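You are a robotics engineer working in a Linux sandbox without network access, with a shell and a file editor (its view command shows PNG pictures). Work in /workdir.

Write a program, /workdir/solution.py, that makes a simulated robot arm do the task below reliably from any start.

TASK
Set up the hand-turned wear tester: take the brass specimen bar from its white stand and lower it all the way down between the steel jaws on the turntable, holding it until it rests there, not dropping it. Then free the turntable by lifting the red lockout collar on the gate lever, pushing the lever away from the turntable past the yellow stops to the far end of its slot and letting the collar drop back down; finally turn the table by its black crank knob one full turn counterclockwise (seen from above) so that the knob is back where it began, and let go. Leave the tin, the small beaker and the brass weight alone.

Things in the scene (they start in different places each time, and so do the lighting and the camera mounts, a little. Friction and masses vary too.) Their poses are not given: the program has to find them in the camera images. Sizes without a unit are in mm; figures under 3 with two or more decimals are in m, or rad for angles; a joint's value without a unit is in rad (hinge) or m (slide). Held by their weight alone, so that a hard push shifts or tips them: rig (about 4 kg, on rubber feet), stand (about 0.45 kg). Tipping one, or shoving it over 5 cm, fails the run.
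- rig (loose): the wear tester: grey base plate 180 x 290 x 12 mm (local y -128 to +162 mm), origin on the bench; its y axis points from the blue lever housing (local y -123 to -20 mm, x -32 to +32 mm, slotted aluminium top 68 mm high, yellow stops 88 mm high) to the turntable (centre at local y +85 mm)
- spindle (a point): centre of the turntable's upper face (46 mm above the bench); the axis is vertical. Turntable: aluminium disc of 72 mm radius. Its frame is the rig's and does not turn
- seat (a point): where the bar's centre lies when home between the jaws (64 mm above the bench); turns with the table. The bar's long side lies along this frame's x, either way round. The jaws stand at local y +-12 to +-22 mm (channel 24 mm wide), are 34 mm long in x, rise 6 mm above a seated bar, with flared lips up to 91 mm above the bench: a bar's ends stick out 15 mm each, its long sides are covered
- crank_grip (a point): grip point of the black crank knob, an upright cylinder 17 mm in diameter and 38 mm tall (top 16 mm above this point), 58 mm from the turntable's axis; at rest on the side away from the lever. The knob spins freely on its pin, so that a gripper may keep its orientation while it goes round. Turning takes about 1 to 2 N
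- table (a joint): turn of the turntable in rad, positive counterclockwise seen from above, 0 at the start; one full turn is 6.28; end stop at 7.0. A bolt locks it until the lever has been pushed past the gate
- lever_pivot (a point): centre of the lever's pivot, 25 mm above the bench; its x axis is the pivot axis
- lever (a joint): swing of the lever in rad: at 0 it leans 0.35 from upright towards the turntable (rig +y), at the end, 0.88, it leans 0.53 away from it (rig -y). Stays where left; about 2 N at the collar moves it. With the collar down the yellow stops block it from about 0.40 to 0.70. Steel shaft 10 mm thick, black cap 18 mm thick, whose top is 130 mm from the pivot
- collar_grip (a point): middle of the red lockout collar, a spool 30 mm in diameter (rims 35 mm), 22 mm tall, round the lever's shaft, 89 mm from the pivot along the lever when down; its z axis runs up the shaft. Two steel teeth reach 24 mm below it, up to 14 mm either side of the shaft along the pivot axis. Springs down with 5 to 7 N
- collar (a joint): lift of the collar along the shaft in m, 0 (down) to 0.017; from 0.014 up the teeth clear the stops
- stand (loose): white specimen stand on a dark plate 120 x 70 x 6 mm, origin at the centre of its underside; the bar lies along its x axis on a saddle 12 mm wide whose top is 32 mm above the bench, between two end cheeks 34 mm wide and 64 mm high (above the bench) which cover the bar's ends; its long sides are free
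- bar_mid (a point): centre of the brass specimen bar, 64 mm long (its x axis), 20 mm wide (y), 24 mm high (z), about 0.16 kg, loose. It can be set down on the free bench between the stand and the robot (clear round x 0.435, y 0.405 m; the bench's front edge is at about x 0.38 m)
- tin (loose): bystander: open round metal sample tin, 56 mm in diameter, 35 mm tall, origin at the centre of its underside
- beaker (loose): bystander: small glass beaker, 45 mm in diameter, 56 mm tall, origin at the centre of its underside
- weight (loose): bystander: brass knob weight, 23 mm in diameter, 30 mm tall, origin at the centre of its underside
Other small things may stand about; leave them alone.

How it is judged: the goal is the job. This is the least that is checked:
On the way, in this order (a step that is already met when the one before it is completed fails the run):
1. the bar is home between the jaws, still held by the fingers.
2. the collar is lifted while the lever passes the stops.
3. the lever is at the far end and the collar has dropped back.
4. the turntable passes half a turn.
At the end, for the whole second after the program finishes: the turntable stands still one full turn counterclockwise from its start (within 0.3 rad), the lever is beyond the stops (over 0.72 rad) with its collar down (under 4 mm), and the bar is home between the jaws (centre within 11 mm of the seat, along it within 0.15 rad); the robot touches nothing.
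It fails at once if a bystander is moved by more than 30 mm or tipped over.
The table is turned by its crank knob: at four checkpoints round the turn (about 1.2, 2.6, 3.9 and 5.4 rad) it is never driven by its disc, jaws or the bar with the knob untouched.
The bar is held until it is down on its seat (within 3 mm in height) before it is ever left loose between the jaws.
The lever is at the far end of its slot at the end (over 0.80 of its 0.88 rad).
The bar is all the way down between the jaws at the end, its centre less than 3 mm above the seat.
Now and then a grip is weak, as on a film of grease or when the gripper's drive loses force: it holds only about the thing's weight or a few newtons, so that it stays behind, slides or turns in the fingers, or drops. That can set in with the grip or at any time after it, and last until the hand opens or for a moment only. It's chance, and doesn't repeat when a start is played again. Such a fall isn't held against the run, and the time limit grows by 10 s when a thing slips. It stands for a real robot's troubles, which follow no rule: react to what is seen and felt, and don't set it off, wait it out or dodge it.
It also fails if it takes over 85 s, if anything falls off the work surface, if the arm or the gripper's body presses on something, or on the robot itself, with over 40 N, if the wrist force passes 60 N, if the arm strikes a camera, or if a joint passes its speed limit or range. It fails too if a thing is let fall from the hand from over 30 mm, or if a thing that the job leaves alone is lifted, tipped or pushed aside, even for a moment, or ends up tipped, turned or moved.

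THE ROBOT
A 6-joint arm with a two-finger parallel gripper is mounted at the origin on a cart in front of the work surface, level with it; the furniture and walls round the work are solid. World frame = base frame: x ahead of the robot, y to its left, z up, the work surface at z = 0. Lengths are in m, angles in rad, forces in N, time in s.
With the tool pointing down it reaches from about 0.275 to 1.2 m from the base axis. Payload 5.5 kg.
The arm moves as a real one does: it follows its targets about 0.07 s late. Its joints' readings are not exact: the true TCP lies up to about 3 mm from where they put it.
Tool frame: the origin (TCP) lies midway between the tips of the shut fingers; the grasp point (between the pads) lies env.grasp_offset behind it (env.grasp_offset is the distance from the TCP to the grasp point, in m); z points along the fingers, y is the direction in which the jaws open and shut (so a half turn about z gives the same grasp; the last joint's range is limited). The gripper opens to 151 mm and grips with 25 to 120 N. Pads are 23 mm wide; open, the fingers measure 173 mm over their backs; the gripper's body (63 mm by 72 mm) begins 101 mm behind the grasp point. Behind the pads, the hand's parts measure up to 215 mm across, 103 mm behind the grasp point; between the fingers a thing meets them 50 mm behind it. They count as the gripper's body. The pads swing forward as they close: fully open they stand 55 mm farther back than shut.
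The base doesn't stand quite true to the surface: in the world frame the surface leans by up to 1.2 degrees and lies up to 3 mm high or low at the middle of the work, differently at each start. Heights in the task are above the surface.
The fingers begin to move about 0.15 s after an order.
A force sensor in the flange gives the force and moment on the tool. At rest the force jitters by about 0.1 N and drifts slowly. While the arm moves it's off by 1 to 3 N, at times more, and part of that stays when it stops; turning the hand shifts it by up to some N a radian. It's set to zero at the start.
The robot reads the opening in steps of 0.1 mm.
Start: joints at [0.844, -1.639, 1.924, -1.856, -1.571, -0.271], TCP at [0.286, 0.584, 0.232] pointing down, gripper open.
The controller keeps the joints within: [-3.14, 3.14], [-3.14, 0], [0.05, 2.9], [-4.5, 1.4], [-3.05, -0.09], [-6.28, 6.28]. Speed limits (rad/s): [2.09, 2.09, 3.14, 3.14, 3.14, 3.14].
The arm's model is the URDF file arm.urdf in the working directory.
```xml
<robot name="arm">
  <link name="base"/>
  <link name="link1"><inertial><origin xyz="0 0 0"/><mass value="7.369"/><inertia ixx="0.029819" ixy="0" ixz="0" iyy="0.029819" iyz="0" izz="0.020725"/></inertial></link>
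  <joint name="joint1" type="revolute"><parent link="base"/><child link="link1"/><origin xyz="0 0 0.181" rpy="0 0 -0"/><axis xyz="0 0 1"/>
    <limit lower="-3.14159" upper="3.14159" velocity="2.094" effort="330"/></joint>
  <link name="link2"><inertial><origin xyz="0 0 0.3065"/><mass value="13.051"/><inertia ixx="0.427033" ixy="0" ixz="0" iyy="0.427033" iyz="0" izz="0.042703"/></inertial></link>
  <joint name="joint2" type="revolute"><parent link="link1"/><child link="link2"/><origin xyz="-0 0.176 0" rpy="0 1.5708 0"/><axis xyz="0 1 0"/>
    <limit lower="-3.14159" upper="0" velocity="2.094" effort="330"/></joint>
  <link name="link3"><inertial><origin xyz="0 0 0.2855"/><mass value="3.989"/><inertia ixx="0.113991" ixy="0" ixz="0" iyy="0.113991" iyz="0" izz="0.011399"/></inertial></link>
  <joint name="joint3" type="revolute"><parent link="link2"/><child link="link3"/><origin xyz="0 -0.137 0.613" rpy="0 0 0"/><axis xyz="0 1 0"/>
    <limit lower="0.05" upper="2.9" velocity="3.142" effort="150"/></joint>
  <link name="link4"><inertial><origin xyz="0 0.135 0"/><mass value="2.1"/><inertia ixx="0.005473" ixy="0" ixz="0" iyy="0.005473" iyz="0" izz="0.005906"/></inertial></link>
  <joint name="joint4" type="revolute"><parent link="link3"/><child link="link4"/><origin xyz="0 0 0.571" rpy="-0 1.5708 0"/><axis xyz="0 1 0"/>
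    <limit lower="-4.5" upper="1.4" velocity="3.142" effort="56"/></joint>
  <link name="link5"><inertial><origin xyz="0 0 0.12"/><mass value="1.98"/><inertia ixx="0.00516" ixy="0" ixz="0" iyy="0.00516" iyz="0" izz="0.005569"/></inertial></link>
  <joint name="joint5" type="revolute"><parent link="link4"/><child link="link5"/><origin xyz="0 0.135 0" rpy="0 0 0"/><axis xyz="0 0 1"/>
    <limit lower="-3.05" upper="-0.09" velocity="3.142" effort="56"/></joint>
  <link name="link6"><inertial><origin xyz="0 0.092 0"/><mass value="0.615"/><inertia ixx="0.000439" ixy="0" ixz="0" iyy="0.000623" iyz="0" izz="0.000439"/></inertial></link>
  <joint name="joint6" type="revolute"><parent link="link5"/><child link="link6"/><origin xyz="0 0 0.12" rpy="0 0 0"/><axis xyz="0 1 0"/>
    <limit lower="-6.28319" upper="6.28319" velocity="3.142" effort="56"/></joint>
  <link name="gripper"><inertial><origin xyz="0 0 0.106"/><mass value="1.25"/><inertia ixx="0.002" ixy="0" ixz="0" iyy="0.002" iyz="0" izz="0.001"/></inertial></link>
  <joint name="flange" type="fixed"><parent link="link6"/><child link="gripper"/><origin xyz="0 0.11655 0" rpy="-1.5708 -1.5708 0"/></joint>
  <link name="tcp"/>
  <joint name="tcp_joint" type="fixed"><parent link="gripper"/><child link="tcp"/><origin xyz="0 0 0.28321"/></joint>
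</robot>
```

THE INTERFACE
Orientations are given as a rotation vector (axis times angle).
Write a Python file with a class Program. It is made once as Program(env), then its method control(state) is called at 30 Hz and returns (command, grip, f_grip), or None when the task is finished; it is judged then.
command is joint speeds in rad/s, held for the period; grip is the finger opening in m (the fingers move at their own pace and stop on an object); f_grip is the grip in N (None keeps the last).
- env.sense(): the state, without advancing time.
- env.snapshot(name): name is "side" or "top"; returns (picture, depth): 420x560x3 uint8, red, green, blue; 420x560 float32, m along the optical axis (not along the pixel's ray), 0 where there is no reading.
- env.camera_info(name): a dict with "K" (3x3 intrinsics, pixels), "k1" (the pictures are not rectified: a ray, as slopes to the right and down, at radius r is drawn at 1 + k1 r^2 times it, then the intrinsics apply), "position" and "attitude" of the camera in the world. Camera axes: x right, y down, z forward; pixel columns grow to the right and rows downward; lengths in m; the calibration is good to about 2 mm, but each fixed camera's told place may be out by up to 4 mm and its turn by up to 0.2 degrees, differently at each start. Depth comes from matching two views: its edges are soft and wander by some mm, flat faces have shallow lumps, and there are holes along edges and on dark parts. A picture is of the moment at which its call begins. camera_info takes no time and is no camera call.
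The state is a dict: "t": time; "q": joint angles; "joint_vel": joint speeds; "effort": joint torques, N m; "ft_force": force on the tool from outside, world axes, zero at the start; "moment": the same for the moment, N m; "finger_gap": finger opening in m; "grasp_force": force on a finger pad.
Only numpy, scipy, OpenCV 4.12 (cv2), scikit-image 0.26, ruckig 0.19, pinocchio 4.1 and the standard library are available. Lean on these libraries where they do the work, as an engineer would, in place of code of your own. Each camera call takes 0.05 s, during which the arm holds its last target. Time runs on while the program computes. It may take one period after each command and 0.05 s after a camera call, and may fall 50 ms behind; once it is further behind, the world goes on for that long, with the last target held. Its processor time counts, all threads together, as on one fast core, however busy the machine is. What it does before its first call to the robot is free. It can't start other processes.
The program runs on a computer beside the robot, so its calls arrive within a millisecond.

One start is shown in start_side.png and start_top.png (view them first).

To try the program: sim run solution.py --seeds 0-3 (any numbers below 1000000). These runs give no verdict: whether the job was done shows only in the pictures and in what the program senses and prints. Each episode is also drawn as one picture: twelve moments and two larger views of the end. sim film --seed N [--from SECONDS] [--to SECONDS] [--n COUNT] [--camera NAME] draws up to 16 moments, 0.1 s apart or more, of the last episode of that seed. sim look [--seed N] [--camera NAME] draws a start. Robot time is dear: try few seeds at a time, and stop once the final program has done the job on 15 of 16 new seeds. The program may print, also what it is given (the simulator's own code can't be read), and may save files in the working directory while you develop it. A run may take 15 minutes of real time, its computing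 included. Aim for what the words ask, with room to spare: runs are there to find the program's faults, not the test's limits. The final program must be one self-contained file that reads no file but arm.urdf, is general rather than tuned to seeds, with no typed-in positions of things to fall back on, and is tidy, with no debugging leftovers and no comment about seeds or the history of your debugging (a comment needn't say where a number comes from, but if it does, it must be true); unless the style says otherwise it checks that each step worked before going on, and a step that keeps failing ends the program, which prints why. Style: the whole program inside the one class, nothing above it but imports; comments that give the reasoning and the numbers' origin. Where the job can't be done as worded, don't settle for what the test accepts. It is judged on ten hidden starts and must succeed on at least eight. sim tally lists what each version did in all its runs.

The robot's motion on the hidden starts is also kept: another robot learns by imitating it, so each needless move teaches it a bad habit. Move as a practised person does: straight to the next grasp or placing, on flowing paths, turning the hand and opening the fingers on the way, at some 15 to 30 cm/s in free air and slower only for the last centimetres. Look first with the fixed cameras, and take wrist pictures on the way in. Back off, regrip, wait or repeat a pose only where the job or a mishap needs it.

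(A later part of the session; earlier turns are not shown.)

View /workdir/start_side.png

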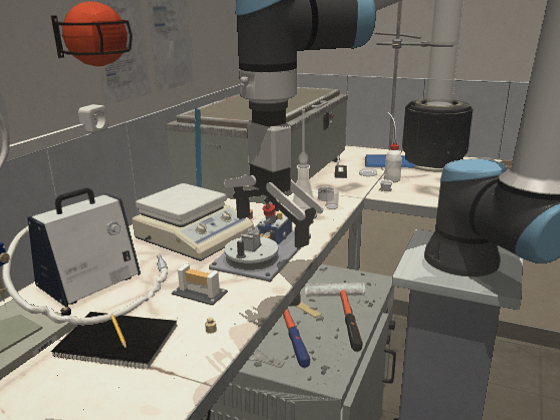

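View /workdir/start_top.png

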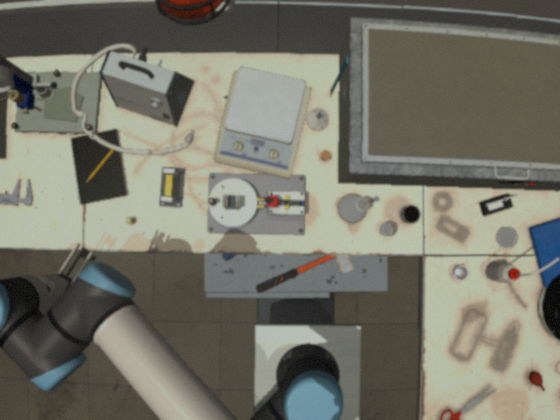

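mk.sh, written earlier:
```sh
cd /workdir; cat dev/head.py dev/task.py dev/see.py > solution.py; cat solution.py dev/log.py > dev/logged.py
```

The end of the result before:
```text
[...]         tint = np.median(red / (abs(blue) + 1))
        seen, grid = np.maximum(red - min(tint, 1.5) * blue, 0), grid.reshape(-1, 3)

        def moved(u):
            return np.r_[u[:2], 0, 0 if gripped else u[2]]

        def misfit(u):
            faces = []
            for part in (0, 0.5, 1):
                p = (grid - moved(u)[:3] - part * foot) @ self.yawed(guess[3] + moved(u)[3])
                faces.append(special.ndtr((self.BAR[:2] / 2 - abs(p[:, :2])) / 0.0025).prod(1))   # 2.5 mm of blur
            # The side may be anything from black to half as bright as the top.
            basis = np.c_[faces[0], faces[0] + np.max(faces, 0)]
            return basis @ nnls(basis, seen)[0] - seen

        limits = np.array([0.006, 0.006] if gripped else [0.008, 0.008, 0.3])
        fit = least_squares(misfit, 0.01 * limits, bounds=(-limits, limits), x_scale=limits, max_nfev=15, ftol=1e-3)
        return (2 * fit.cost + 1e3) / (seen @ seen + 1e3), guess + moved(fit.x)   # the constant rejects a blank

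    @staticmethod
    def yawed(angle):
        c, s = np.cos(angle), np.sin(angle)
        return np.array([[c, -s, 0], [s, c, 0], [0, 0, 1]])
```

```bash
cd /workdir && sh dev/mk.sh && wc solution.py && sed -n 1,420p solution.py
```

```bash
cd /workdir && sed -n 421,900p solution.py
```

```text
  912  6496 53092 solution.py
import itertools

import cv2
import numpy as np
import pinocchio as pin
from scipy import ndimage, special, stats
from scipy.optimize import least_squares, nnls
from scipy.spatial.transform import Rotation


class Program:
    """Loads the bar into the wear tester, throws the gate lever and cranks the table once round.

    The stand covers the bar's ends and the jaws cover its sides, so the bar is taken by its sides,
    set down on the bench and taken again by its ends. A picture of it in that second grip shows
    how far the camera and the arm disagree; the wrist force takes care of what error is left.

    Everything is planned in the bench frame: the world frame, tilted so that the bench is z = 0.
    A hand pose is (x, y, z, yaw, lean): the TCP, the direction of the tool's x axis, and how far the
    hand leans in that direction. The steps are generators that yield once per control period.
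    """

    class Mishap(Exception):
        """A step went wrong, but the thing is still between the fingers: grip it afresh."""

    class Lost(Mishap):
        """A step went wrong and the thing must be looked for."""

    class Failure(Exception):
        """The job cannot go on."""

    # Sizes from the task.
    SPOT = np.array([0.435, 0.405, 0.0])     # the bench is free round here
    EDGE = 0.38                              # its front edge
    BAR, SADDLE = np.array([0.064, 0.020, 0.024]), 0.032
    DISC_TOP, DISC_RADIUS, SEAT, LIPS = 0.046, 0.072, 0.064, 0.091
    CRANK, KNOB = 0.058, 0.017
    PIVOT_HEIGHT, COLLAR_REACH, COLLAR_TRAVEL, COLLAR = 0.025, 0.089, 0.017, 0.035
    LEVER_LEAN, STOPS, LEVER_END = 0.35, (0.40, 0.70), 0.88
    # Sizes that the task does not give, measured with the cameras and by touch.
    PIVOT = -0.145                           # along the rig's y axis from the spindle
    KNOB_TOP = 0.088
    LEDGE = 0.0035                           # flat top of a jaw, between the channel and the lip
    CAP_BACK, CAP_ASIDE = 0.4544, 0.004      # middle of the wrist cap's flat top: behind the TCP, towards joint 4

    DT = 1 / 30
    FAST, NEAR, SLOW = 0.25, 0.10, 0.025     # m/s: in free air, beside things, where they may touch
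    TOUCH = 0.008                            # m/s: hard contact is 45 N/mm and the arm stops 0.5 mm late
    TURN_RATES = np.array([2.0, 0.9])        # rad/s of yaw and of lean
    UP = np.array([0, 0, 1.0, 0, 0])
    CELL = 0.002                             # of the height map
    TRIES = 5

    def __init__(self, env):
        self.model = pin.buildModelFromUrdf("arm.urdf")
        self.data = self.model.createData()
        self.tcp = self.model.getFrameId("tcp")
        self.env = env
        self.state = env.sense()
        self.q = self.state["q"].copy()      # the joint target that the controller holds
        self.joint_speeds = np.zeros(6)
        self.opening, self.grip_force = self.state["finger_gap"], 25.0
        self.held = None                     # the gap at which something is gripped
        self.cameras = {}
        self.shift = np.zeros(3)             # from where the top camera sees a point to where the arm finds it
        # The force sensor has an offset that turns with the hand; it is fitted while the hand is free.
        self.first_turn = self.tool(self.q).rotation
        self.offset_terms, self.offset_sums = 0.3 * np.eye(3), np.zeros(3)
        self.reading, self.zero = np.zeros(3), np.zeros(3)
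        self.calibrated = False
        self.ready = False                   # whether the bar is known to stand upright on the free bench
        self.collar_offset = np.zeros(3)     # how far the hand had to give way to centre on the collar
        self.table = 0.0
        self.wary = False                    # whether this step has had a mishap
        self.steps = self.job()

    def control(self, state):
        self.state = state
        try:
            next(self.steps)
        except StopIteration:
            return None
        except (self.Failure, self.Mishap) as failure:
            print(f"Stopped at {state['t']:.1f} s: {failure}.")
            return None
        return self.joint_speeds, self.opening, self.grip_force

    def job(self):
        self.survey()
        tool = self.bench.actInv(self.tool(self.q))
        self.pose = np.r_[tool.translation, np.arctan2(tool.rotation[1, 0], tool.rotation[0, 0]), 0]
        self.home, self.velocity = self.pose.copy(), np.zeros(5)
        yield from self.persist("loading the bar", self.load_bar, self.look_for_bar)
        yield from self.persist("throwing the lever", self.throw_lever, self.look_for_lever)
        yield from self.persist("turning the table", self.turn_table, self.look_for_knob)
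        print(f"Done in {self.state['t']:.1f} s.")

    def persist(self, name, step, look_again):
        """Do a step; after a mishap, let go and go on from how things now lie."""
        self.wary = False
        for tries_left in reversed(range(self.TRIES)):
            try:
                return (yield from step())
            except self.Mishap as mishap:
                print(f"{self.state['t']:.1f} s, {name}: {mishap}.")
                self.wary = True
                if self.held:
                    yield from self.release(max(self.held + 0.022, 0.04))
                if not tries_left:
                    raise self.Failure(f"{name} failed {self.TRIES} times, last because {mishap}")
                if isinstance(mishap, self.Lost):
                    yield from look_again()

    # ------------------------------------------------------------------ the bar

    def load_bar(self):
        seat = self.on_rig(0, 0, self.SEAT)
        if self.is_home(self.bar):           # it has slipped into the jaws: take hold and press it down
            yield from self.reach(self.end_grip(seat, self.heading), 0.1)
            yield from self.close(self.BAR[0], 40)
            yield from self.press_home(self.pose.copy(), [])
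            return
        centred = False                      # whether the fingers, not the camera, have put the bar where it is
        if self.ready:
            yield from self.reach(self.end_grip(self.bar[:3], self.bar[3] + np.pi / 2), 0.09)
        else:
            width = yield from self.bring_to_bench()
            if width > self.BAR[0] / 2:      # fetched by its ends, which tells nothing of how it lies
                width = yield from self.bring_to_bench()
            centred = width < self.BAR[1:].mean()
            if not centred:                  # a fall has left it on its side, too wide for the jaws
                yield from self.roll_upright()
            self.ready = True
            yield from self.turn_round_bar([self.end_grip(self.bar[:3], self.bar[3] + np.pi / 2)])
        yield from self.close(self.BAR[0], 40)
        # Once both grips have centred the bar on the hand, any offset seen between them is the camera's
        # error. Otherwise it may be the bar's own, which matters only on the way into the jaws.
        off = self.sight_gripped_bar()
        if centred:
            # Shadows blur where the bar ends, so along it the wrist cap's estimate keeps half its weight.
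            along = self.yawed(self.bar[3])[:, 0]
            off -= 0.5 * (off @ along) * along
            self.shift, self.bar[:3], off = self.shift - off, self.bar[:3] + off, 0
        grip = self.nearest(self.end_grip(seat - off, self.heading))
        mouth = grip + (self.LIPS - self.SEAT + self.BAR[2] / 2) * self.UP   # underside level with the lips
        above = mouth + 0.028 * self.UP
        # It climbs on the way, and is at full height before it comes over the knob.
        lifted = self.pose + 0.25 * (above - self.pose)
        lifted[2] = above[2]
        yield from self.press_home(grip, [(lifted, self.FAST), (above, self.FAST), (mouth + 0.003 * self.UP, self.NEAR)])

    def is_home(self, bar):
        return (np.linalg.norm(bar[:2] - self.spindle[:2]) < 0.013 and abs(bar[2] - self.SEAT) < 0.01
                and abs(np.cos(bar[3] - self.heading)) < 0.2)

    def side_grip(self, centre, yaw):
        """Fingertips 8 mm above the bar's underside, so that it meets the bench before they do."""
        return self.hand(centre, yaw, 0, self.BAR[1], 0.004)

    def end_grip(self, centre, yaw, lean=0.0):
        """Fingertips 6 mm above the bar's underside; a leaning pad's corner hangs lower than its middle."""
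        return self.hand(centre, yaw, lean, self.BAR[0], 0.006 - 0.008 * abs(np.tan(lean)))

    def choose_grip(self, bar):
        """(pose, width, opening): by the sides at the middle, unless a fall has left that blocked."""
        along, across = self.yawed(bar[3]).T[:2]
        # Each choice comes with a handicap, in metres of room, for being a poorer grip.
        choices = [(self.side_grip(bar[:3] + s * along, bar[3]), self.BAR[1:].mean(), opening, 0.1 * abs(s) + narrow)
                   for s in (0, 0.012, -0.012, 0.022, -0.022) for opening, narrow in ((0.05, 0), (0.034, 0.002))]
        choices += [(self.end_grip(bar[:3] + s * across, bar[3] + np.pi / 2), self.BAR[0], 0.076, 0.002 + 0.3 * abs(s))
                    for s in (0, 0.006, -0.006, 0.011, -0.011, 0.015, -0.015)]
        choices += [(pose + 0.006 * self.UP, *rest, handicap + 0.002) for pose, *rest, handicap in choices]
        pose, width, opening, _ = max(choices, key=lambda c: min(self.room(c[0], c[2]), 0.0055) - c[3])
        if self.room(pose, opening) < -0.003:
            raise self.Failure("the bar lies where the fingers cannot get round it")
        return self.nearest(pose), width, opening

    def bring_to_bench(self):
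        """Fetch the bar and set it down on the free bench. Returns the width gripped."""
        grip, width, opening = self.choose_grip(self.bar)
        yield from self.reach(grip, opening)
        by_ends = width > self.BAR[0] / 2
        width = yield from self.close(width, 25, nudge=self.calibrate())
        # Where the hand is on the bar; along the tool's y axis the grip has centred it.
        x, _, z = (self.pose[:3] - self.shift - self.bar[:3]) @ self.yawed(grip[3])
        spot = self.free_spot(grip[3] if by_ends else grip[3] + np.pi / 2)
        yaw = spot[3] + np.pi / 2 if by_ends else spot[3]
        yield from self.set_down(np.r_[spot[:3] + self.shift + self.yawed(yaw) @ [x, 0, z], yaw, 0])
        self.bar = spot
        return width

    def free_spot(self, yaw, lean=0.0):
        """A pose for the bar near SPOT with room for an end grip at about this yaw: upright, nearly square
        to the jaws and with room to turn into it from the side grip, or leaning, whichever way is free."""
        square = self.heading + np.pi * np.round((yaw - self.heading) / np.pi)
        best, turns = (yaw, np.arange(-4, 4) * np.pi / 4) if lean else (square, np.array([0, 0.3, -0.3]))

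        def merit(choice):
            dx, dy, turned = choice
            centre = self.SPOT + [dx, dy, self.BAR[2] / 2]
            grip = self.end_grip(centre, turned, lean)
            if np.linalg.norm(self.backed_off(grip, 0.4)[:2]) < 0.4:   # the wrist would crowd the arm's base
                return -1
            turning = [] if lean else [self.side_grip(centre, turned - back) for back in np.linspace(0, np.pi / 2, 9)]
            room = min(self.room([grip] + turning, 0.09), self.room(grip, self.BAR[0]))
            return min(room, 0.02) - 0.1 * np.hypot(2 * dx, dy) - (0.002 if lean else 0.025) * abs(turned - best)

        dx, dy, turned = max(itertools.product((0, -0.01), (0.015, 0, -0.015, -0.03, -0.045), best + turns), key=merit)
        return np.r_[self.SPOT + [dx, dy, self.BAR[2] / 2], turned - np.pi / 2]

    def carry(self, path, from_rest, **how):
        """Follow a path with the bar. If the grip goes weak just as the bar leaves its support, put it
        back before it can fall. Later on there is nowhere better to go than onwards."""
        start = self.pose.copy()
        try:
            return (yield from self.follow(path, firm_for=0.015 if from_rest else 0, **how))
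        except self.Lost:
            raise
        except self.Mishap:
            yield from self.follow(self.plan([(start, 0.018)], 0.2), until=self.touchdown(np.inf))
            raise

    def set_down(self, place, from_rest=True):
        """Carry the bar to this hand pose on the bench, feel it touch and let go."""
        for attempt in range(self.TRIES):
            lifted, above = self.pose.copy(), place.copy()
            lifted[2] = above[2] = max(place[2] + self.passing_height(self.pose, place, 0.04) + 0.02,
                                       self.pose[2] + 0.025)
            # The last 15 mm are slow because a bar that has slid in the fingers lands early.
            path = self.plan([(lifted, 0.15), (above, self.FAST), (place + 0.018 * self.UP, 0.15),
                              (place + 0.002 * self.UP, self.SLOW), (place - 0.008 * self.UP, self.TOUCH)])
            landed = yield from self.carry(path, from_rest and not attempt, until=self.touchdown(place[2] + 0.022))
            if self.pose[2] < place[2] + 0.025:   # any higher it has brushed something: go over that
                yield from self.release(0.09)
                if not landed:
                    raise self.Lost("the bar was not felt to touch the bench")
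                return
        raise self.Failure("the way to the free bench is blocked")

    def touchdown(self, below):
        """A test for follow: is the bar resting on something? The force is counted from when the
        TCP comes down past this height. A lip of the jaws does not count: it pushes sideways too."""
        def test():
            force = self.force()
            if self.pose[2] >= below and np.linalg.norm(force) < 8:
                self.tare()
            elif self.velocity[2] <= 0 and self.velocity.any():
                return force[2] > 4 + 1.2 * np.hypot(*force[:2]) or force[2] > 22
            return False
        return test

    def turn_round_bar(self, poses):
        """Opened to 90 mm and centred on the bar, the fingers clear its corners, so the hand need not
        rise. It sinks only towards the end of the turn, which keeps the knuckles above the stand."""
        centred = np.r_[poses[0][:2], self.pose[2:]]
        turned = centred + 0.85 * (poses[0] - centred) * [0, 0, 0, 1, 0]
        vias = [] if self.pose[4] else [centred, turned]
        yield from self.follow(self.plan([(pose, 0.06) for pose in vias + poses]))

    def roll_upright(self):
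        """Give the bar a quarter turn about its length: pick it up leaning one way, put it down the other."""
        bar = self.bar
        grips = [self.end_grip(bar[:3], bar[3] + np.pi / 2, lean) for lean in (np.pi / 4, -np.pi / 4)]
        grip = max(grips, key=lambda pose: self.room(pose, 0.09))
        yield from self.turn_round_bar([self.end_grip(bar[:3], grip[3]), grip])
        yield from self.close(self.BAR[0], 40)
        spot = self.free_spot(grip[3], -grip[4])
        # On its side its centre lay 2 mm below the point gripped; rolled, that becomes 2 mm across.
        gripped = spot[:3] - 0.002 * np.sign(grip[4]) * self.yawed(spot[3])[:, 1]
        yield from self.set_down(self.end_grip(gripped, spot[3] + np.pi / 2, -grip[4]))
        self.bar = spot

    def press_home(self, grip, approach):
        """Lower the bar to its seat, giving way to the lips and jaws, and let go once it rests there."""
        across, sidestep = np.r_[self.yawed(self.heading)[:, 0], 0, 0], 0.0
        for _ in range(self.TRIES):
            legs = approach + [(grip + 0.002 * self.UP, self.SLOW)] if approach else []
            touched = yield from self.carry(self.plan(legs + [(grip - 0.005 * self.UP, self.TOUCH)]),
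                                            from_rest=bool(approach) and not sidestep, give=self.sideways,
                                            slow_at=4, until=self.touchdown(grip[2] + 0.048))
            # The jaws' tops are 30 mm above the seat. Well below that only the seat can stop the bar,
            # though it does so early if the bar has slid down in the fingers.
            short = self.pose[2] - grip[2]
            if short <= 0.022:
                self.bar, self.ready = np.r_[self.on_rig(0, 0, self.SEAT), self.heading + np.pi / 2], False
                if not touched:
                    raise self.Mishap("the bar was not felt to reach its seat")
                return (yield from self.release(0.078))
            if short > 0.05:
                break
            # It stands on a jaw. Go on the way a lip has led it, or else the way the jaw's edge pushes;
            # if that was wrong, try the other side.
            led = (self.pose - grip) @ across
            if abs(led) > 0.0007:
                sidestep = (self.LEDGE + 0.0015) * np.sign(led)
            else:
                sidestep = -2 * sidestep or np.copysign(self.LEDGE, self.force() @ across[:3])
            eased = self.pose + 0.002 * self.UP
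            approach = [(eased, self.SLOW), (eased + sidestep * across, self.SLOW)]
            grip = grip + (led + sidestep) * across
        self.ready = False
        yield from self.set_down(self.end_grip(self.free_spot(grip[3])[:3], grip[3]), from_rest=False)
        raise self.Lost("the bar does not go between the jaws")

    def look_for_bar(self):
        """From close by if the arm leaves all of it in view, else from where the arm stood at the start."""
        above = np.r_[self.pose[:2], max(self.pose[2], 0.16), self.pose[3], 0]
        close_by = [above]
        if np.linalg.norm(self.pose[:2] - self.spindle[:2]) < 0.12:
            close_by.append(self.over_lever())
        for views, misfit in ((close_by, 0.06), ([self.nearest(self.home)], 0.3)):
            yield from self.follow(self.plan([(view, self.FAST) for view in views]))
            bar = self.find_bar(*self.env.snapshot("top"), misfit, self.support_under)
            if bar is not None:
                # If it merely stayed behind it is still upright: rolling over moves it by 22 mm.
                self.ready &= np.linalg.norm(bar[:2] - self.bar[:2]) < 0.008 and abs(np.sin(bar[3] - self.bar[3])) < 0.2
                self.bar = bar
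                return
        raise self.Failure("the bar is lost from sight")

    # ------------------------------------------------------------------ the lever

    def on_collar(self, angle, lift):
        """The hand pose that holds the collar. The hand turns with the lever, so that the pads do not rub,
        but leans 0.43 rad more towards the turntable: there is tall glassware beyond the far end."""
        pivot = self.on_rig(0, self.PIVOT, self.PIVOT_HEIGHT) + self.collar_offset
        centre = pivot + (self.COLLAR_REACH + lift) * self.lever_axes(angle)[0]
        return self.nearest(self.hand(centre, self.heading, self.LEVER_LEAN - angle + 0.43, self.COLLAR, 0.014))

    def lever_axes(self, angle):
        """Directions up the shaft and onwards along the swing."""
        s, c = np.sin(self.LEVER_LEAN - angle), np.cos(self.LEVER_LEAN - angle)
        return self.yawed(self.heading) @ [s, 0, c], self.yawed(self.heading) @ [-c, 0, s]

    def throw_lever(self):
        grip = self.on_collar(self.lever, 0)
        if self.pose[2] < self.LIPS and not self.wary:
            # The open fingers rise clear of the bar, then pass either side of the jaws and the lever's cap.
            via = np.r_[self.pose[:2], grip[2:4], 0.3 * grip[4]]
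        else:
            via = self.backed_off(grip, min(0.06, np.linalg.norm((grip - self.pose)[:3]) / 3))
        yield from self.follow(self.plan([(via, self.FAST), (grip, 0.06 if self.wary else 0.15)]), opening=0.055)
        yield from self.close(self.COLLAR, 40)
        self.collar_offset += self.pose[:3] - grip[:3]
        lift, spring = yield from self.lift_collar(self.lever)
        stopped = yield from self.swing_lever(self.lever, lift, spring)
        if not stopped or self.lever < self.STOPS[1] + 0.05:   # beyond the stops only the far end can halt it
            raise self.Mishap(f"the lever was not felt to reach the far end (at {self.lever:.2f} rad)")
        yield from self.release(0.055)
        # The side camera sees the collar between the fingers. Lifted, it would stand 15 mm higher.
        picture, depth = self.env.snapshot("side")
        heights = self.red_points(picture, self.cloud("side", depth))[:, 2]
        down = self.PIVOT_HEIGHT + self.COLLAR_REACH * np.cos(self.LEVER_END - self.LEVER_LEAN)
        if len(heights) > 10 and np.median(heights) > down + 0.011:
            raise self.Lost("the collar has not dropped back")

    def lift_collar(self, angle):
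        """Pull the collar up until its top stop is felt. Returns the lift and the spring's force."""
        shaft, down, spring = self.lever_axes(angle)[0], self.on_collar(angle, 0), 0.0

        def lift():
            return (self.pose - down)[:3] @ shaft

        def at_top():
            nonlocal spring
            pull = -self.force() @ shaft
            if lift() < self.COLLAR_TRAVEL - 0.003:
                spring = min(pull, 9)
                return pull > 13
            return pull > max(spring + 2.5, 7)

        # Over the stops the collar is already nearly up, so there the whole lift is slow.
        brisk = [] if self.STOPS[0] - 0.05 < angle < self.STOPS[1] + 0.05 else [(self.on_collar(angle, 0.015), 0.035)]
        path = self.plan(brisk + [(self.on_collar(angle, self.COLLAR_TRAVEL + 0.005), 0.006)], 0.25)
        if not (yield from self.follow(path, firm_for=np.inf, until=at_top)):
            raise self.Mishap("the collar did not come up")
        return lift(), spring

    def swing_lever(self, angle, lift, spring):
        """Push on until something stops the lever. Returns whether a stop was felt."""
        lean = self.pose[4]

        def now():
            return angle + abs(self.pose[4] - lean)

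        def hold_up():
            """Keep the collar lightly against its top stop, whatever the error in the pivot's place."""
            shaft, onwards = self.lever_axes(now())
            return 0.0003 * (self.force() @ shaft + spring + 2) * shaft + self.yielding(np.cross(shaft, onwards))

        def stopped():
            shaft, onwards = self.lever_axes(now())
            fallen = now() < self.STOPS[0] + 0.05 and -self.force() @ shaft < spring - 4.5
            return fallen or -self.force() @ onwards > 9

        # In rad/s: slower where a fallen collar would strike the stops, and slow into the far end.
        marks = [(self.STOPS[0] - 0.06, 0.65), (self.STOPS[0] + 0.05, 0.4), (self.LEVER_END - 0.06, 0.65),
                 (self.LEVER_END + 0.08, 0.11)]
        angles = self.sweep(angle, [mark for mark in marks if mark[0] > angle], 0.35)
        path = np.array([self.on_collar(a, lift) for a in angles])
        try:
            return (yield from self.follow(path, firm_for=np.inf, give=hold_up,
                                           slow_at=spring + 8, until=stopped))
        finally:
            self.lever = min(now(), self.LEVER_END)

    def look_for_lever(self):
        """The arm hides the collar from above, so it stands aside, over the free bench."""
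        aside = np.r_[self.SPOT[:2], 0.18, self.pose[3], 0]
        yield from self.follow(self.plan([(self.backed_off(self.pose, 0.06), 0.15), (aside, self.FAST)]), opening=0.055)
        picture, depth = self.env.snapshot("top")
        self.lever = self.lever_angle(self.red_points(picture, self.cloud("top", depth)))

    def lever_angle(self, collar):
        """From the collar's two flanks, which the cap does not hide."""
        if len(collar) < 20:
            raise self.Failure("the red collar is not to be seen")
        p = (collar - self.spindle) @ self.yawed(self.heading)
        along = p[abs(p[:, 1] - p[:, 1].mean()) > 0.009, 0].mean()
        return np.clip(self.LEVER_LEAN - np.arcsin((along - self.PIVOT) / self.COLLAR_REACH), 0, self.LEVER_END)
```

```text

    # ------------------------------------------------------------------ the crank

    def on_knob(self, angle):
        centre = self.on_rig(-self.CRANK * np.sin(angle), self.CRANK * np.cos(angle), self.KNOB_TOP - 0.016)
        return self.nearest(self.hand(centre, self.heading, 0, self.KNOB, 0.008))

    def turn_table(self):
        angle = self.table
        yield from self.reach(self.on_knob(angle), 0.04)
        yield from self.close(self.KNOB, 30)
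        # The circle starts from where the grip really is. It ends with the pads square to the
        # knob's travel, so a knob that has slid along them still comes to the right place.
        off = self.pose - self.on_knob(angle)
        path = np.array([self.on_knob(a) + off for a in self.sweep(angle, [(2 * np.pi, 1.8)], 0.6)])

        def jammed():
            self.track_table(self.pose[:3] - self.shift)
            return np.linalg.norm(self.force()) > 25

        if (yield from self.follow(path, firm_for=np.inf, give=self.sideways, slow_at=9, until=jammed)):
            raise self.Lost("the table does not turn freely")
        if abs(self.table - 2 * np.pi) > 0.15:
            raise self.Lost(f"the table stopped at {self.table:.2f} rad")
        yield from self.release(0.04)
        yield from self.follow(self.plan([(self.pose + 0.06 * self.UP, 0.15)]))

    def track_table(self, knob):
        """Update the table's angle from a place of the knob, counting whole turns."""
        x, y, _ = (knob - self.spindle) @ self.yawed(self.heading)
        self.table = np.unwrap([self.table, np.arctan2(y, x)])[1]

    def over_lever(self):
        """A pose from which the arm leaves the turntable in the top camera's view."""
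        return np.r_[self.on_rig(0, self.PIVOT, 0.19), self.pose[3], 0]

    def look_for_knob(self):
        """Only the knob is this high on its circle."""
        risen = np.r_[self.pose[:2], 0.16, self.pose[3:]]
        yield from self.follow(self.plan([(risen, 0.15), (self.over_lever(), self.FAST)]))
        p = self.cloud("top", self.env.snapshot("top")[1])
        radius = np.linalg.norm(p[..., :2] - self.spindle[:2], axis=2)
        knob = p[(abs(radius - self.CRANK) < 0.014) & (abs(p[..., 2] - self.KNOB_TOP) < 0.015)]
        if len(knob) < 6:
            raise self.Failure("the crank knob is not to be seen")
        self.track_table(np.median(knob, axis=0))

    # ------------------------------------------------------------------ the hand

    @staticmethod
    def setback(gap):
        """How far the fingertips stand behind the TCP. Links of 79.3 mm give the 55 mm at full opening."""
        return 0.0793 - np.sqrt(0.0793 ** 2 - (gap / 2) ** 2)

    def turn_of(self, pose):
        s, c = np.sin(pose[4]), np.cos(pose[4])
        return self.yawed(pose[3]) @ np.array([[c, 0, -s], [0, -1, 0], [-s, 0, -c]])

    def hand(self, point, yaw, lean, gap, depth):
        """The pose in which the fingertips, at this gap, reach `depth` past a point that the camera saw."""
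        return self.backed_off(np.r_[point + self.shift, yaw, lean], -depth - self.setback(gap))

    def backed_off(self, pose, distance):
        return pose - np.r_[distance * self.turn_of(pose)[:, 2], 0, 0]

    def nearest(self, pose):
        """The same grasp, turned by half turns to the one nearest the hand's present yaw."""
        halves = np.round((self.pose[3] - pose[3]) / np.pi)
        return np.r_[pose[:3], pose[3] + halves * np.pi, pose[4] * (-1) ** halves]

    def room(self, poses, gap):
        """Distance from the hand's outline, in one pose or several, to the nearest obstacle."""
        # (half width, half span, distance behind the tips) of the fingertips, the knuckles and the body.
        rings = [(0.0115, gap / 2 + out, back) for out, back in ((0, 0), (0.005, 0), (0.011, 0), (0.011, 0.028),
                                                                 (0.032, 0.05), (0.015, 0.08))]
        rings += [(0.032, span, back) for span in (0, 0.036) for back in (0.11, 0.16)]
        outline = np.array([(x * i, y * j, -back - self.setback(gap))
                            for x, y, back in rings for i in (-1, 0, 1) for j in (-1, 1)])
        points = np.vstack([outline @ self.turn_of(pose).T + pose[:3] - self.shift for pose in np.atleast_2d(poses)])
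        levels = np.maximum((points[:, 2] - 0.002) // self.CELL, 0)   # passing over a thing takes 2 mm to spare
        return min(self.distance_map(level)[self.cell_of(points[levels == level])].min() for level in set(levels))

    def passing_height(self, start, end, radius):
        """The top of the highest obstacle within this radius of the line between two poses."""
        lane = np.zeros(self.heights.shape, np.uint8)
        a, b = (np.array(self.cell_of(pose[:3] - self.shift))[::-1].tolist() for pose in (start, end))
        cv2.line(lane, a, b, 1, round(2 * radius / self.CELL))
        return float(self.heights[lane > 0].max())

    def reach(self, grip, opening):
        """Go over to a grip and down onto it, turning the hand and setting the fingers on the way."""
        grip = self.nearest(grip)
        if np.all(abs(grip - self.pose) < [0.012, 0.012, 0.025, 0.2, 0.1]):   # the fingers are still round it
            return (yield from self.follow(self.plan([(grip, self.SLOW)], 0.2)))
        above = grip.copy()
        # The planned moves have nothing taller on the way than at the goal; after a mishap they may.
        above[2] = max(self.passing_height(self.pose if self.wary else grip, grip, 0.06), grip[2] + 0.02) + 0.035
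        risen = self.pose + 0.15 * (above - self.pose)
        risen[2] = above[2]
        legs = [(risen, self.FAST)] if self.pose[2] < above[2] else []
        legs.append((above, self.FAST))
        # After a mishap things may not lie as they seem, so the last centimetres are slower.
        legs += [(grip + 0.025 * self.UP, self.NEAR), (grip, self.SLOW if self.wary else self.NEAR)]
        yield from self.follow(self.plan(legs), opening=opening)

    def close(self, width, force, nudge=np.zeros(3)):
        """Grip something this wide, check that it is there and return its width. `nudge` is a last
        small move of the hand, made while the fingers get going."""
        self.grip_force = force
        self.tare()
        jaws, gaps = self.turn_of(self.pose)[:, 1], [self.state["finger_gap"]] * 2
        shares = iter(np.hanning(9)[1:-1] / np.hanning(9).sum())
        self.opening = min(self.opening, width + 0.01)
        while self.opening > width - 0.008 or np.ptp(gaps[-3:]) > 0.0002:
            self.opening = max(self.opening - 0.001, width - 0.009)
            move = next(shares, 0) * nudge + self.yielding(jaws) * self.DT
            # The last millimetres are slow. If one pad touches first, the hand gives way as fast as
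            # that pad closes, so it centres itself instead of dragging the rig.
            push = self.force() @ jaws
            if abs(push) > 3 and gaps[-1] > width - 0.001:
                move += np.sign(push) * min(gaps[-2] - gaps[-1], 0.0015) / 2 * jaws
            yield from self.step(self.pose + np.r_[move, 0, 0])
            gaps.append(self.state["finger_gap"])
        # Ordered just past the thing, the fingers grip fully but do not swing down onto it if it slips out.
        self.held, self.opening = gaps[-1], gaps[-1] - 0.004
        # The pads sink in by about 0.5 mm at 8 N and 1.5 mm at 25 N.
        gripped = gaps[-1] + min(self.state["grasp_force"], 25) * 0.00006
        if abs(gripped - width) > 0.005 or self.state["grasp_force"] < 1:
            raise self.Lost(f"the fingers closed to {1000 * gaps[-1]:.0f} mm")
        return gripped

    def release(self, opening):
        """Open, and wait until the pads are clear of what they held."""
        clear, self.held, self.opening = self.held + 0.007, None, opening
        for _ in range(45):
            if self.state["finger_gap"] > clear:
                return
            yield from self.step(self.pose)
        raise self.Failure("the fingers do not open")

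    # ------------------------------------------------------------------ moving and feeling

    def smoothed(self, times, values, blend):
        """Values, one per period, that pass through these. Averaging over `blend` seconds rounds the
        corners and the changes of speed, so that the hand flows through them without stopping."""
        window = np.hanning(round(blend / self.DT) + 2)[1:-1]
        t = np.arange(2 - len(window), np.ceil(times[-1] / self.DT) + len(window)) * self.DT
        return np.convolve(np.interp(t, times, values), window / window.sum(), "valid")

    def plan(self, legs, blend=0.45):
        """A path from the present pose along legs of (pose, speed)."""
        poses = np.array([self.pose] + [pose for pose, _ in legs])
        spans = [max(np.linalg.norm(move[:3]) / speed, *(abs(move[3:]) / self.TURN_RATES), 1e-6)
                 for move, (_, speed) in zip(np.diff(poses, axis=0), legs)]
        return np.column_stack([self.smoothed(np.cumsum([0] + spans), values, blend) for values in poses.T])

    def sweep(self, start, legs, blend):
        """Angles along legs of (angle, rate). Smoothing the angle, not the pose, keeps an arc's radius."""
        angles = np.array([start] + [angle for angle, _ in legs])
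        spans = abs(np.diff(angles)) / [rate for _, rate in legs] + 1e-6
        return self.smoothed(np.cumsum([0, *spans]), angles, blend)

    def follow(self, path, until=None, firm_for=0, give=None, slow_at=None, opening=None):
        """Run along a path; stop and return True as soon as `until` does.
        firm_for: the distance from the start within which a weak grip is a mishap.
        give: returns the speed at which the hand yields from the path.
        slow_at: the force from which it slows down, to give the yielding time to work.
        opening: for the fingers, once they have left what they were round."""
        if not self.held:
            self.tare()
        yielded, progress = np.zeros(5), 0.0
        while progress <= len(path) - 1:
            force, gone = self.force(), np.linalg.norm((self.pose - path[0])[:3])
            load = np.linalg.norm(force)
            if self.held and self.state["finger_gap"] < self.held - 0.003:
                yield from self.brake()
                raise self.Lost("it slipped out of the fingers")
            if gone < firm_for and self.state["grasp_force"] < 0.5 * self.grip_force:
                yield from self.brake()
                raise self.Mishap("the grip went weak")
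            if (until and until()) or (self.held and load > 35):
                yield from self.halt()
                return True
            if not self.held and load > 12:
                yield from self.halt()
                for pose in self.plan([(self.pose + np.r_[0.003 * force / load, 0, 0], self.SLOW)], 0.15):
                    yield from self.step(pose)
                raise self.Lost("the hand bumped into something")
            if give:
                yielded[:3] += give() * self.DT
            if opening and (opening > self.opening or gone > 0.03):
                self.opening = opening
            i = int(progress)
            pose = path[i] + (progress - i) * (path[min(i + 1, len(path) - 1)] - path[i])
            yield from self.step(pose + yielded, free=not self.held)
            progress += np.interp(load, (slow_at, slow_at + 10), (1, 0.15)) if slow_at else 1
        return False

    def halt(self):
        """Stop. At a contact, take back the 0.07 s by which the target runs ahead of the arm."""
        if self.force() @ self.velocity[:3] > -3.5 * np.linalg.norm(self.velocity[:3]):
            return (yield from self.brake())
        yield from self.step(self.pose - 0.07 * self.velocity)
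        yield from self.step(self.pose)

    def brake(self):
        """Stop in the air, taking longer the faster the hand goes."""
        velocity = self.velocity
        for part in np.linspace(1, 0, 2 + int(np.linalg.norm(velocity[:3]) / 0.04))[1:]:
            yield from self.step(self.pose + part * velocity * self.DT)

    def step(self, pose, free=False):
        """One control period: aim the joints at this pose, then take the next force reading."""
        goal = self.bench * pin.SE3(self.turn_of(pose), pose[:3])
        q = self.q.copy()
        for _ in range(2):
            tool = self.tool(q)
            error = np.r_[goal.translation - tool.translation, pin.log3(goal.rotation @ tool.rotation.T)]
            jacobian = pin.computeFrameJacobian(self.model, self.data, q, self.tcp, pin.LOCAL_WORLD_ALIGNED)
            q += np.linalg.solve(jacobian, error)
        if np.any(q < self.model.lowerPositionLimit + 0.05) or np.any(q > self.model.upperPositionLimit - 0.05):
            raise self.Failure("the next move is out of the arm's range")
        speeds = (q - self.q) / self.DT
        self.joint_speeds = speeds / max(1, np.max(abs(speeds) / (0.8 * self.model.velocityLimit)))
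        self.q = self.q + self.joint_speeds * self.DT
        self.pose, self.velocity = pose, (pose - self.pose) / self.DT
        yield
        turned = self.tool(self.state["q"]).rotation - self.first_turn
        if free:
            self.offset_terms += turned.T @ turned
            self.offset_sums += turned.T @ self.state["ft_force"]
        self.reading = self.state["ft_force"] - turned @ np.linalg.solve(self.offset_terms, self.offset_sums)

    def tool(self, q):
        pin.framesForwardKinematics(self.model, self.data, q)
        return self.data.oMf[self.tcp].copy()

    def tare(self):
        self.zero = self.reading

    def force(self):
        return self.reading - self.zero

    def yielding(self, axis):
        """The speed at which to give way to the force along an axis; 2 N may be the sensor's own."""
        force = self.force() @ axis
        return 0.0003 * (force - np.clip(force, -2, 2)) * np.asarray(axis)

    def sideways(self):
        return self.yielding([1, 0, 0]) + self.yielding([0, 1, 0])

    # ------------------------------------------------------------------ seeing

    def level_camera(self, name, depth):
        """Fit the bench in this camera's own depth and put the camera in the bench frame, which
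        cancels its height and tilt errors. Returns the plane (slope x, slope y, height at SPOT)."""
        info = self.env.camera_info(name)
        lens = np.array([info["k1"], 0, 0, 0.0])
        pixels = np.indices(depth.shape)[::-1].reshape(2, -1).T.astype(np.float32)
        slopes = cv2.undistortPoints(pixels[:, None], info["K"], lens).reshape(*depth.shape, 2)
        rays = np.dstack([slopes, np.ones_like(depth)])
        turn = Rotation.from_rotvec(info["attitude"]).as_matrix()
        p = (rays * depth[..., None])[::2, ::2].reshape(-1, 3) @ turn.T + info["position"] - self.SPOT
        p = p[(p[:, 0] > -0.035) & (p[:, 0] < 0.45) & (abs(p[:, 1] + 0.15) < 0.55) & (abs(p[:, 2]) < 0.025)]
        terms, flat = np.c_[p[:, :2], np.ones(len(p))], np.ones(len(p), bool)
        for band in (0.012, 0.008, 0.006, 0.005, 0.005):   # sheds the things that lie on the bench
            plane = np.linalg.lstsq(terms[flat], p[flat, 2], rcond=None)[0]
            flat = abs(terms @ plane - p[:, 2]) < band
        to_bench = self.bench_frame(plane).inverse()
        turn = to_bench.rotation @ turn
        self.cameras[name] = dict(K=info["K"], lens=lens, turn=turn, at=to_bench.act(info["position"]),
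                                  rays=(rays.reshape(-1, 3) @ turn.T).reshape(rays.shape).astype(np.float32))
        return plane

    def bench_frame(self, plane):
        turn = pin.exp3(np.array([plane[1], -plane[0], 0]))
        return pin.SE3(turn, self.SPOT + [0, 0, plane[2]] - turn @ self.SPOT)

    def cloud(self, name, depth):
        """The bench-frame point of each pixel; holes are put far below the bench."""
        camera = self.cameras[name]
        return camera["rays"] * np.where(depth > 0, depth, 9)[..., None] + camera["at"].astype(np.float32)

    def sample(self, image, points):
        """What an image from the top camera shows at these bench-frame points."""
        camera = self.cameras["top"]
        c = (points - camera["at"]) @ camera["turn"]
        slope = c[..., :2] / c[..., 2:]
        slope = slope * (1 + camera["lens"][0] * (slope ** 2).sum(-1, keepdims=True))
        pixel = slope * np.diag(camera["K"])[:2] + camera["K"][:2, 2]
        return cv2.remap(image, pixel.astype(np.float32), None, cv2.INTER_CUBIC)

    def edge_offsets(self, grey, points, normals):
        """How far along each normal (within 8 mm) the sharpest step in brightness lies."""
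        steps = np.linspace(-0.008, 0.008, 65)
        profile = self.sample(grey, points[:, None] + steps[:, None] * normals[:, None])
        return steps[abs(ndimage.gaussian_filter1d(profile, 4, order=1, mode="nearest")).argmax(1)]

    def survey(self):
        """Bench, obstacles and rig, from the fixed cameras while the arm is still out of the way."""
        picture, depth = self.env.snapshot("top")
        side_depth = self.env.snapshot("side")[1]
        # The top camera faces the bench squarely, so its plane counts for more.
        plane = 0.7 * self.level_camera("top", depth) + 0.3 * self.level_camera("side", side_depth)
        self.bench = self.bench_frame(plane)
        cloud = self.cloud("top", cv2.medianBlur(depth, 3))
        near = (cloud[..., 0] > self.EDGE) & (np.linalg.norm(cloud[..., :2] - self.SPOT[:2], axis=2) < 0.6)
        self.find_rig(picture, cloud, near)
        self.bar = self.find_bar(picture, depth, 0.3, lambda bar: self.SADDLE)
        if self.bar is None:
            raise self.Failure("the bar is not to be seen")
        # The hand is no obstacle, nor are the false points that depth smears round its edges.
        hand = (cloud[..., 2] > 0.2) & (np.linalg.norm(cloud[..., :2] - self.tool(self.q).translation[:2], axis=2) < 0.16)
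        self.map_heights(cloud[near & (cv2.dilate(hand.astype(np.uint8), np.ones((7, 7))) == 0)])

    def map_heights(self, points):
        """A height map of everything but the bar: from depth, except for the stand and the turntable's
        end of the rig, where a fallen bar may need reaching into corners and depth is too soft."""
        self.cells = np.dstack(np.mgrid[-0.35:0.35:self.CELL, -0.35:0.35:self.CELL]) + (self.spindle[:2] + self.bar[:2]) / 2
        self.heights, self.distances = np.zeros(self.cells.shape[:2], np.float32), {}
        points = points[(points[:, 2] > 0.008) & (abs(points[:, :2] - self.cells.mean((0, 1))).max(1) < 0.35)]
        np.maximum.at(self.heights, self.cell_of(points), points[:, 2])
        self.heights = cv2.dilate(self.heights, np.ones((2, 2)))   # pixels are 3 mm apart
        x, y = abs((self.cells - self.bar[:2]) @ self.yawed(self.bar[3])[:2, :2]).transpose(2, 0, 1)
        layers = [((x < 0.068) & (y < 0.043), 0), ((x < 0.06) & (y < 0.035), 0.006),
                  ((x < 0.033) & (y < 0.006), self.SADDLE), ((abs(x - 0.039) < 0.006) & (y < 0.017), 0.064)]
        y, x = ((self.cells - self.spindle[:2]) @ self.yawed(self.heading)[:2, :2]).transpose(2, 0, 1)
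        jaws = abs(x) < 0.017
        layers += [((abs(x) < 0.09) & (abs(y) < 0.077), 0.012), (np.hypot(x, y) < self.DISC_RADIUS, self.DISC_TOP),
                   (jaws & (abs(y) < 0.025), self.LIPS), (jaws & (abs(y) < 0.012), self.SEAT - self.BAR[2] / 2),
                   (np.hypot(x, y - self.CRANK) < self.KNOB / 2, self.KNOB_TOP)]
        for part, height in layers:
            self.heights[part] = height

    def cell_of(self, points):
        index = np.rint((points[..., :2] - self.cells[0, 0]) / self.CELL).astype(int)
        return tuple(np.clip(index, 0, len(self.cells) - 1).T)

    def distance_map(self, level):
        """Distance to whatever stands higher than `level` cells; negative inside it."""
        if level not in self.distances:
            solid = (self.heights > level * self.CELL).astype(np.uint8)
            outside, inside = (cv2.distanceTransform(part, cv2.DIST_L2, 3) for part in (1 - solid, solid))
            self.distances[level] = (outside - inside) * self.CELL
        return self.distances[level]

    def support_under(self, bar):
        line = bar[:3] + np.linspace(-0.024, 0.024, 9)[:, None] * self.yawed(bar[3])[:, 0]
        return self.heights[self.cell_of(line)].max()

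    def find_rig(self, picture, cloud, near):
        """Sets spindle (the disc's centre) and heading (the direction of the rig's y axis)."""
        # Roughly: the place where a disc of the turntable's size is filled at its height.
        cell = 0.004
        level = cloud[near & (abs(cloud[..., 2] - self.DISC_TOP) < 0.007)]
        corner = level[:, :2].min(0)
        index = np.rint((level[:, :2] - corner) / cell).astype(int)
        filled = np.zeros(index.max(0) + 1, np.float32)
        filled[tuple(index.T)] = 1
        r = np.hypot(*np.mgrid[-24:25, -24:25]) * cell
        inside, outside = r < self.DISC_RADIUS, (r > self.DISC_RADIUS) & (r < self.DISC_RADIUS + 0.02)
        score = cv2.filter2D(filled, -1, inside / inside.sum() - outside / outside.sum(),
                             borderType=cv2.BORDER_CONSTANT)
        if score.max() < 0.5:
            raise self.Failure("the turntable is not to be seen")
        centre = np.r_[corner + cell * np.array(np.unravel_index(score.argmax(), score.shape)), self.DISC_TOP]
        # Exactly: its rim in the picture, where edges do not wander as they do in depth.
        grey = picture.mean(2, dtype=np.float32)
        angles = np.linspace(0, 2 * np.pi, 120, endpoint=False)
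        normals = np.c_[np.cos(angles), np.sin(angles), 0 * angles]
        for _ in range(2):
            off = self.edge_offsets(grey, centre + self.DISC_RADIUS * normals, normals)
            centre[:2] += least_squares(lambda u: normals[:, :2] @ u[:2] + u[2] - off, np.zeros(3),
                                        loss="cauchy", f_scale=0.0005).x[:2]
        self.spindle = centre
        collar = self.red_points(picture, cloud)
        if len(collar) < 20:
            raise self.Failure("the red collar is not to be seen")
        away = centre - collar.mean(0)
        self.heading = np.arctan2(away[1], away[0])
        # The plate's long edges refine that. Only their slope is used: shadows shift them sideways.
        along, slopes = np.linspace(-0.195, 0.06, 40), []
        for side in (-1, 1):
            edge = np.array([self.on_rig(0.09 * side, y, 0.012) for y in along])
            off = self.edge_offsets(grey, edge, np.tile(self.yawed(self.heading)[:, 1], (len(edge), 1)))
            slopes.append(stats.siegelslopes(off, along)[0])
        self.heading += np.median(slopes + [0.0])
        self.lever = self.lever_angle(collar)

    def calibrate(self):
        """Compare where the top camera sees the wrist's blue cap with where the joints put it. Done
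        once, with the hand upright and still; good to about 2 mm. Returns the change in `shift`."""
        if self.calibrated:
            return np.zeros(3)
        self.calibrated = True
        picture, depth = self.env.snapshot("top")
        tool = self.tool(self.state["q"])
        outwards = self.data.oMi[5].rotation[:, 2]
        cap = self.bench.actInv(tool.translation - self.CAP_BACK * tool.rotation[:, 2] - self.CAP_ASIDE * outwards)
        x, y = np.mgrid[-0.06:0.0605:0.001, -0.06:0.0605:0.001]
        grid, middle = cap + np.dstack([x, y, 0 * x]), np.hypot(x, y) < 0.025
        grid[..., 2] = np.median(self.sample(self.cloud("top", depth)[..., 2].copy(), grid)[middle])
        colours = self.sample(picture.astype(np.float32), grid)
        blue = np.median(colours[middle], axis=0)
        # Only the flat top is evenly lit; the cap's skirt is lopsided and must be left out.
        patches = ndimage.label(np.linalg.norm(colours - blue, axis=2) < 0.09 * np.linalg.norm(blue))[0]
        top = ndimage.binary_fill_holes(patches == np.bincount(patches[middle]).argmax())
        shift = cap - grid[top].mean(0)
        if np.linalg.norm(shift) < 0.016 and 35 < np.sqrt(top.sum() / np.pi) < 43:   # its radius is 39 mm
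            self.shift = shift
        else:
            print("The wrist cap is not seen clearly; going on without it.")
        return self.shift.copy()

    def sight_gripped_bar(self):
        """How far from the hand's axis the top camera sees the bar that is held by its ends."""
        picture = self.env.snapshot("top")[0].astype(np.float32)
        expected = np.r_[self.pose[:2] - self.shift[:2], self.BAR[2] / 2, self.pose[3] + np.pi / 2]
        bar = expected
        for hidden in (-0.004, 0.004, 0.005):   # the hand's edge, from the bar's middle; narrowed as the fit settles
            misfit, bar = self.fit_bar(picture, bar, hidden)
        off = (bar - expected)[:3]
        if misfit > 0.15 or np.linalg.norm(off) > 0.011:
            print("The bar is not seen clearly in the grip; relying on the lips to guide it.")
            return np.zeros(3)
        return off

    def on_rig(self, x, y, z):
        """A point given along the rig's axes from the spindle, and by its height above the bench."""
        return self.yawed(self.heading) @ [y, -x, z] + self.spindle * [1, 1, 0]

    def red_points(self, picture, cloud):
        """The collar: the only red thing at its height this near the spindle."""
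        p = cloud[picture[..., 0] > 1.6 * picture[..., 1:].max(2) + 10]
        return p[(abs(p[:, 2] - 0.12) < 0.045) & (np.linalg.norm(p[:, :2] - self.spindle[:2], axis=1) < 0.24)]

    def find_bar(self, picture, depth, worst_misfit, support_under):
        """The bar's (x, y, z, yaw) in a top picture, or None."""
        picture, cloud = picture.astype(np.float32), self.cloud("top", depth)
        red, green, blue = cv2.split(picture)
        mask = (red > 1.8 * blue + 10) & (green > 0.55 * red) & (cloud[..., 2] > 0.008) & (cloud[..., 2] < 0.13)
        count, labels, boxes, _ = cv2.connectedComponentsWithStats(cv2.dilate(mask.astype(np.uint8), None))
        fits = [(worst_misfit, None)]
        for label in range(1, count):
            if not 120 < boxes[label, cv2.CC_STAT_AREA] < 700:   # the bar's top covers about 170 pixels
                continue
            p = cloud[mask & (labels == label)]
            spread, axes = np.linalg.eigh(np.cov(p[:, :2].T))
            if spread[1] < 0.012 ** 2 or np.linalg.norm(p.mean(0) - self.SPOT) > 0.5:
                continue
            bar = np.r_[p[:, :2].mean(0), np.percentile(p[:, 2], 70) - self.BAR[2] / 2, np.arctan2(axes[1, 1], axes[0, 1])]
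            # Depth is only good to a few mm: unless it says otherwise, the bar lies flat on what is under it.
            flat = support_under(bar) + self.BAR[2] / 2
            bar[2] = flat if abs(bar[2] - flat) < 0.008 else max(bar[2], self.BAR[2] / 2)
            fits.append(self.fit_bar(picture, bar))
        return min(fits, key=lambda fit: fit[0])[1]

    def fit_bar(self, picture, guess, hidden=None):
        """Fit the blurred outline of the bar's top face, and of the darker side that the camera also
        sees, to the picture. Returns (the share left unexplained, the pose). When the bar is gripped
        its yaw is known, and only the strip more than `hidden` towards the camera is used."""
        gripped, top = hidden is not None, guess[:3] + [0, 0, self.BAR[2] / 2]
        sight = self.cameras["top"]["at"] - top
        foot = sight * [1, 1, 0] / sight[2] * self.BAR[2]   # where the underside appears, at the top's level
        towards = np.copysign(1, foot @ self.yawed(guess[3])[:, 1])
        x, y = np.meshgrid(np.arange(-0.048, 0.049, 0.002), towards * np.arange(hidden or -0.028, 0.031, 0.002))
        grid = np.dstack([x, y, 0 * x]) @ self.yawed(guess[3]).T
        red, _, blue = self.sample(picture, top + grid).reshape(-1, 3).T
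        # Yellowness, balanced on the surroundings so that anything white, grey or black gives zero.
        tint = np.median(red / (abs(blue) + 1))
        seen, grid = np.maximum(red - min(tint, 1.5) * blue, 0), grid.reshape(-1, 3)

        def moved(u):
            return np.r_[u[:2], 0, 0 if gripped else u[2]]

        def misfit(u):
            faces = []
            for part in (0, 0.5, 1):
                p = (grid - moved(u)[:3] - part * foot) @ self.yawed(guess[3] + moved(u)[3])
                faces.append(special.ndtr((self.BAR[:2] / 2 - abs(p[:, :2])) / 0.0025).prod(1))   # 2.5 mm of blur
```

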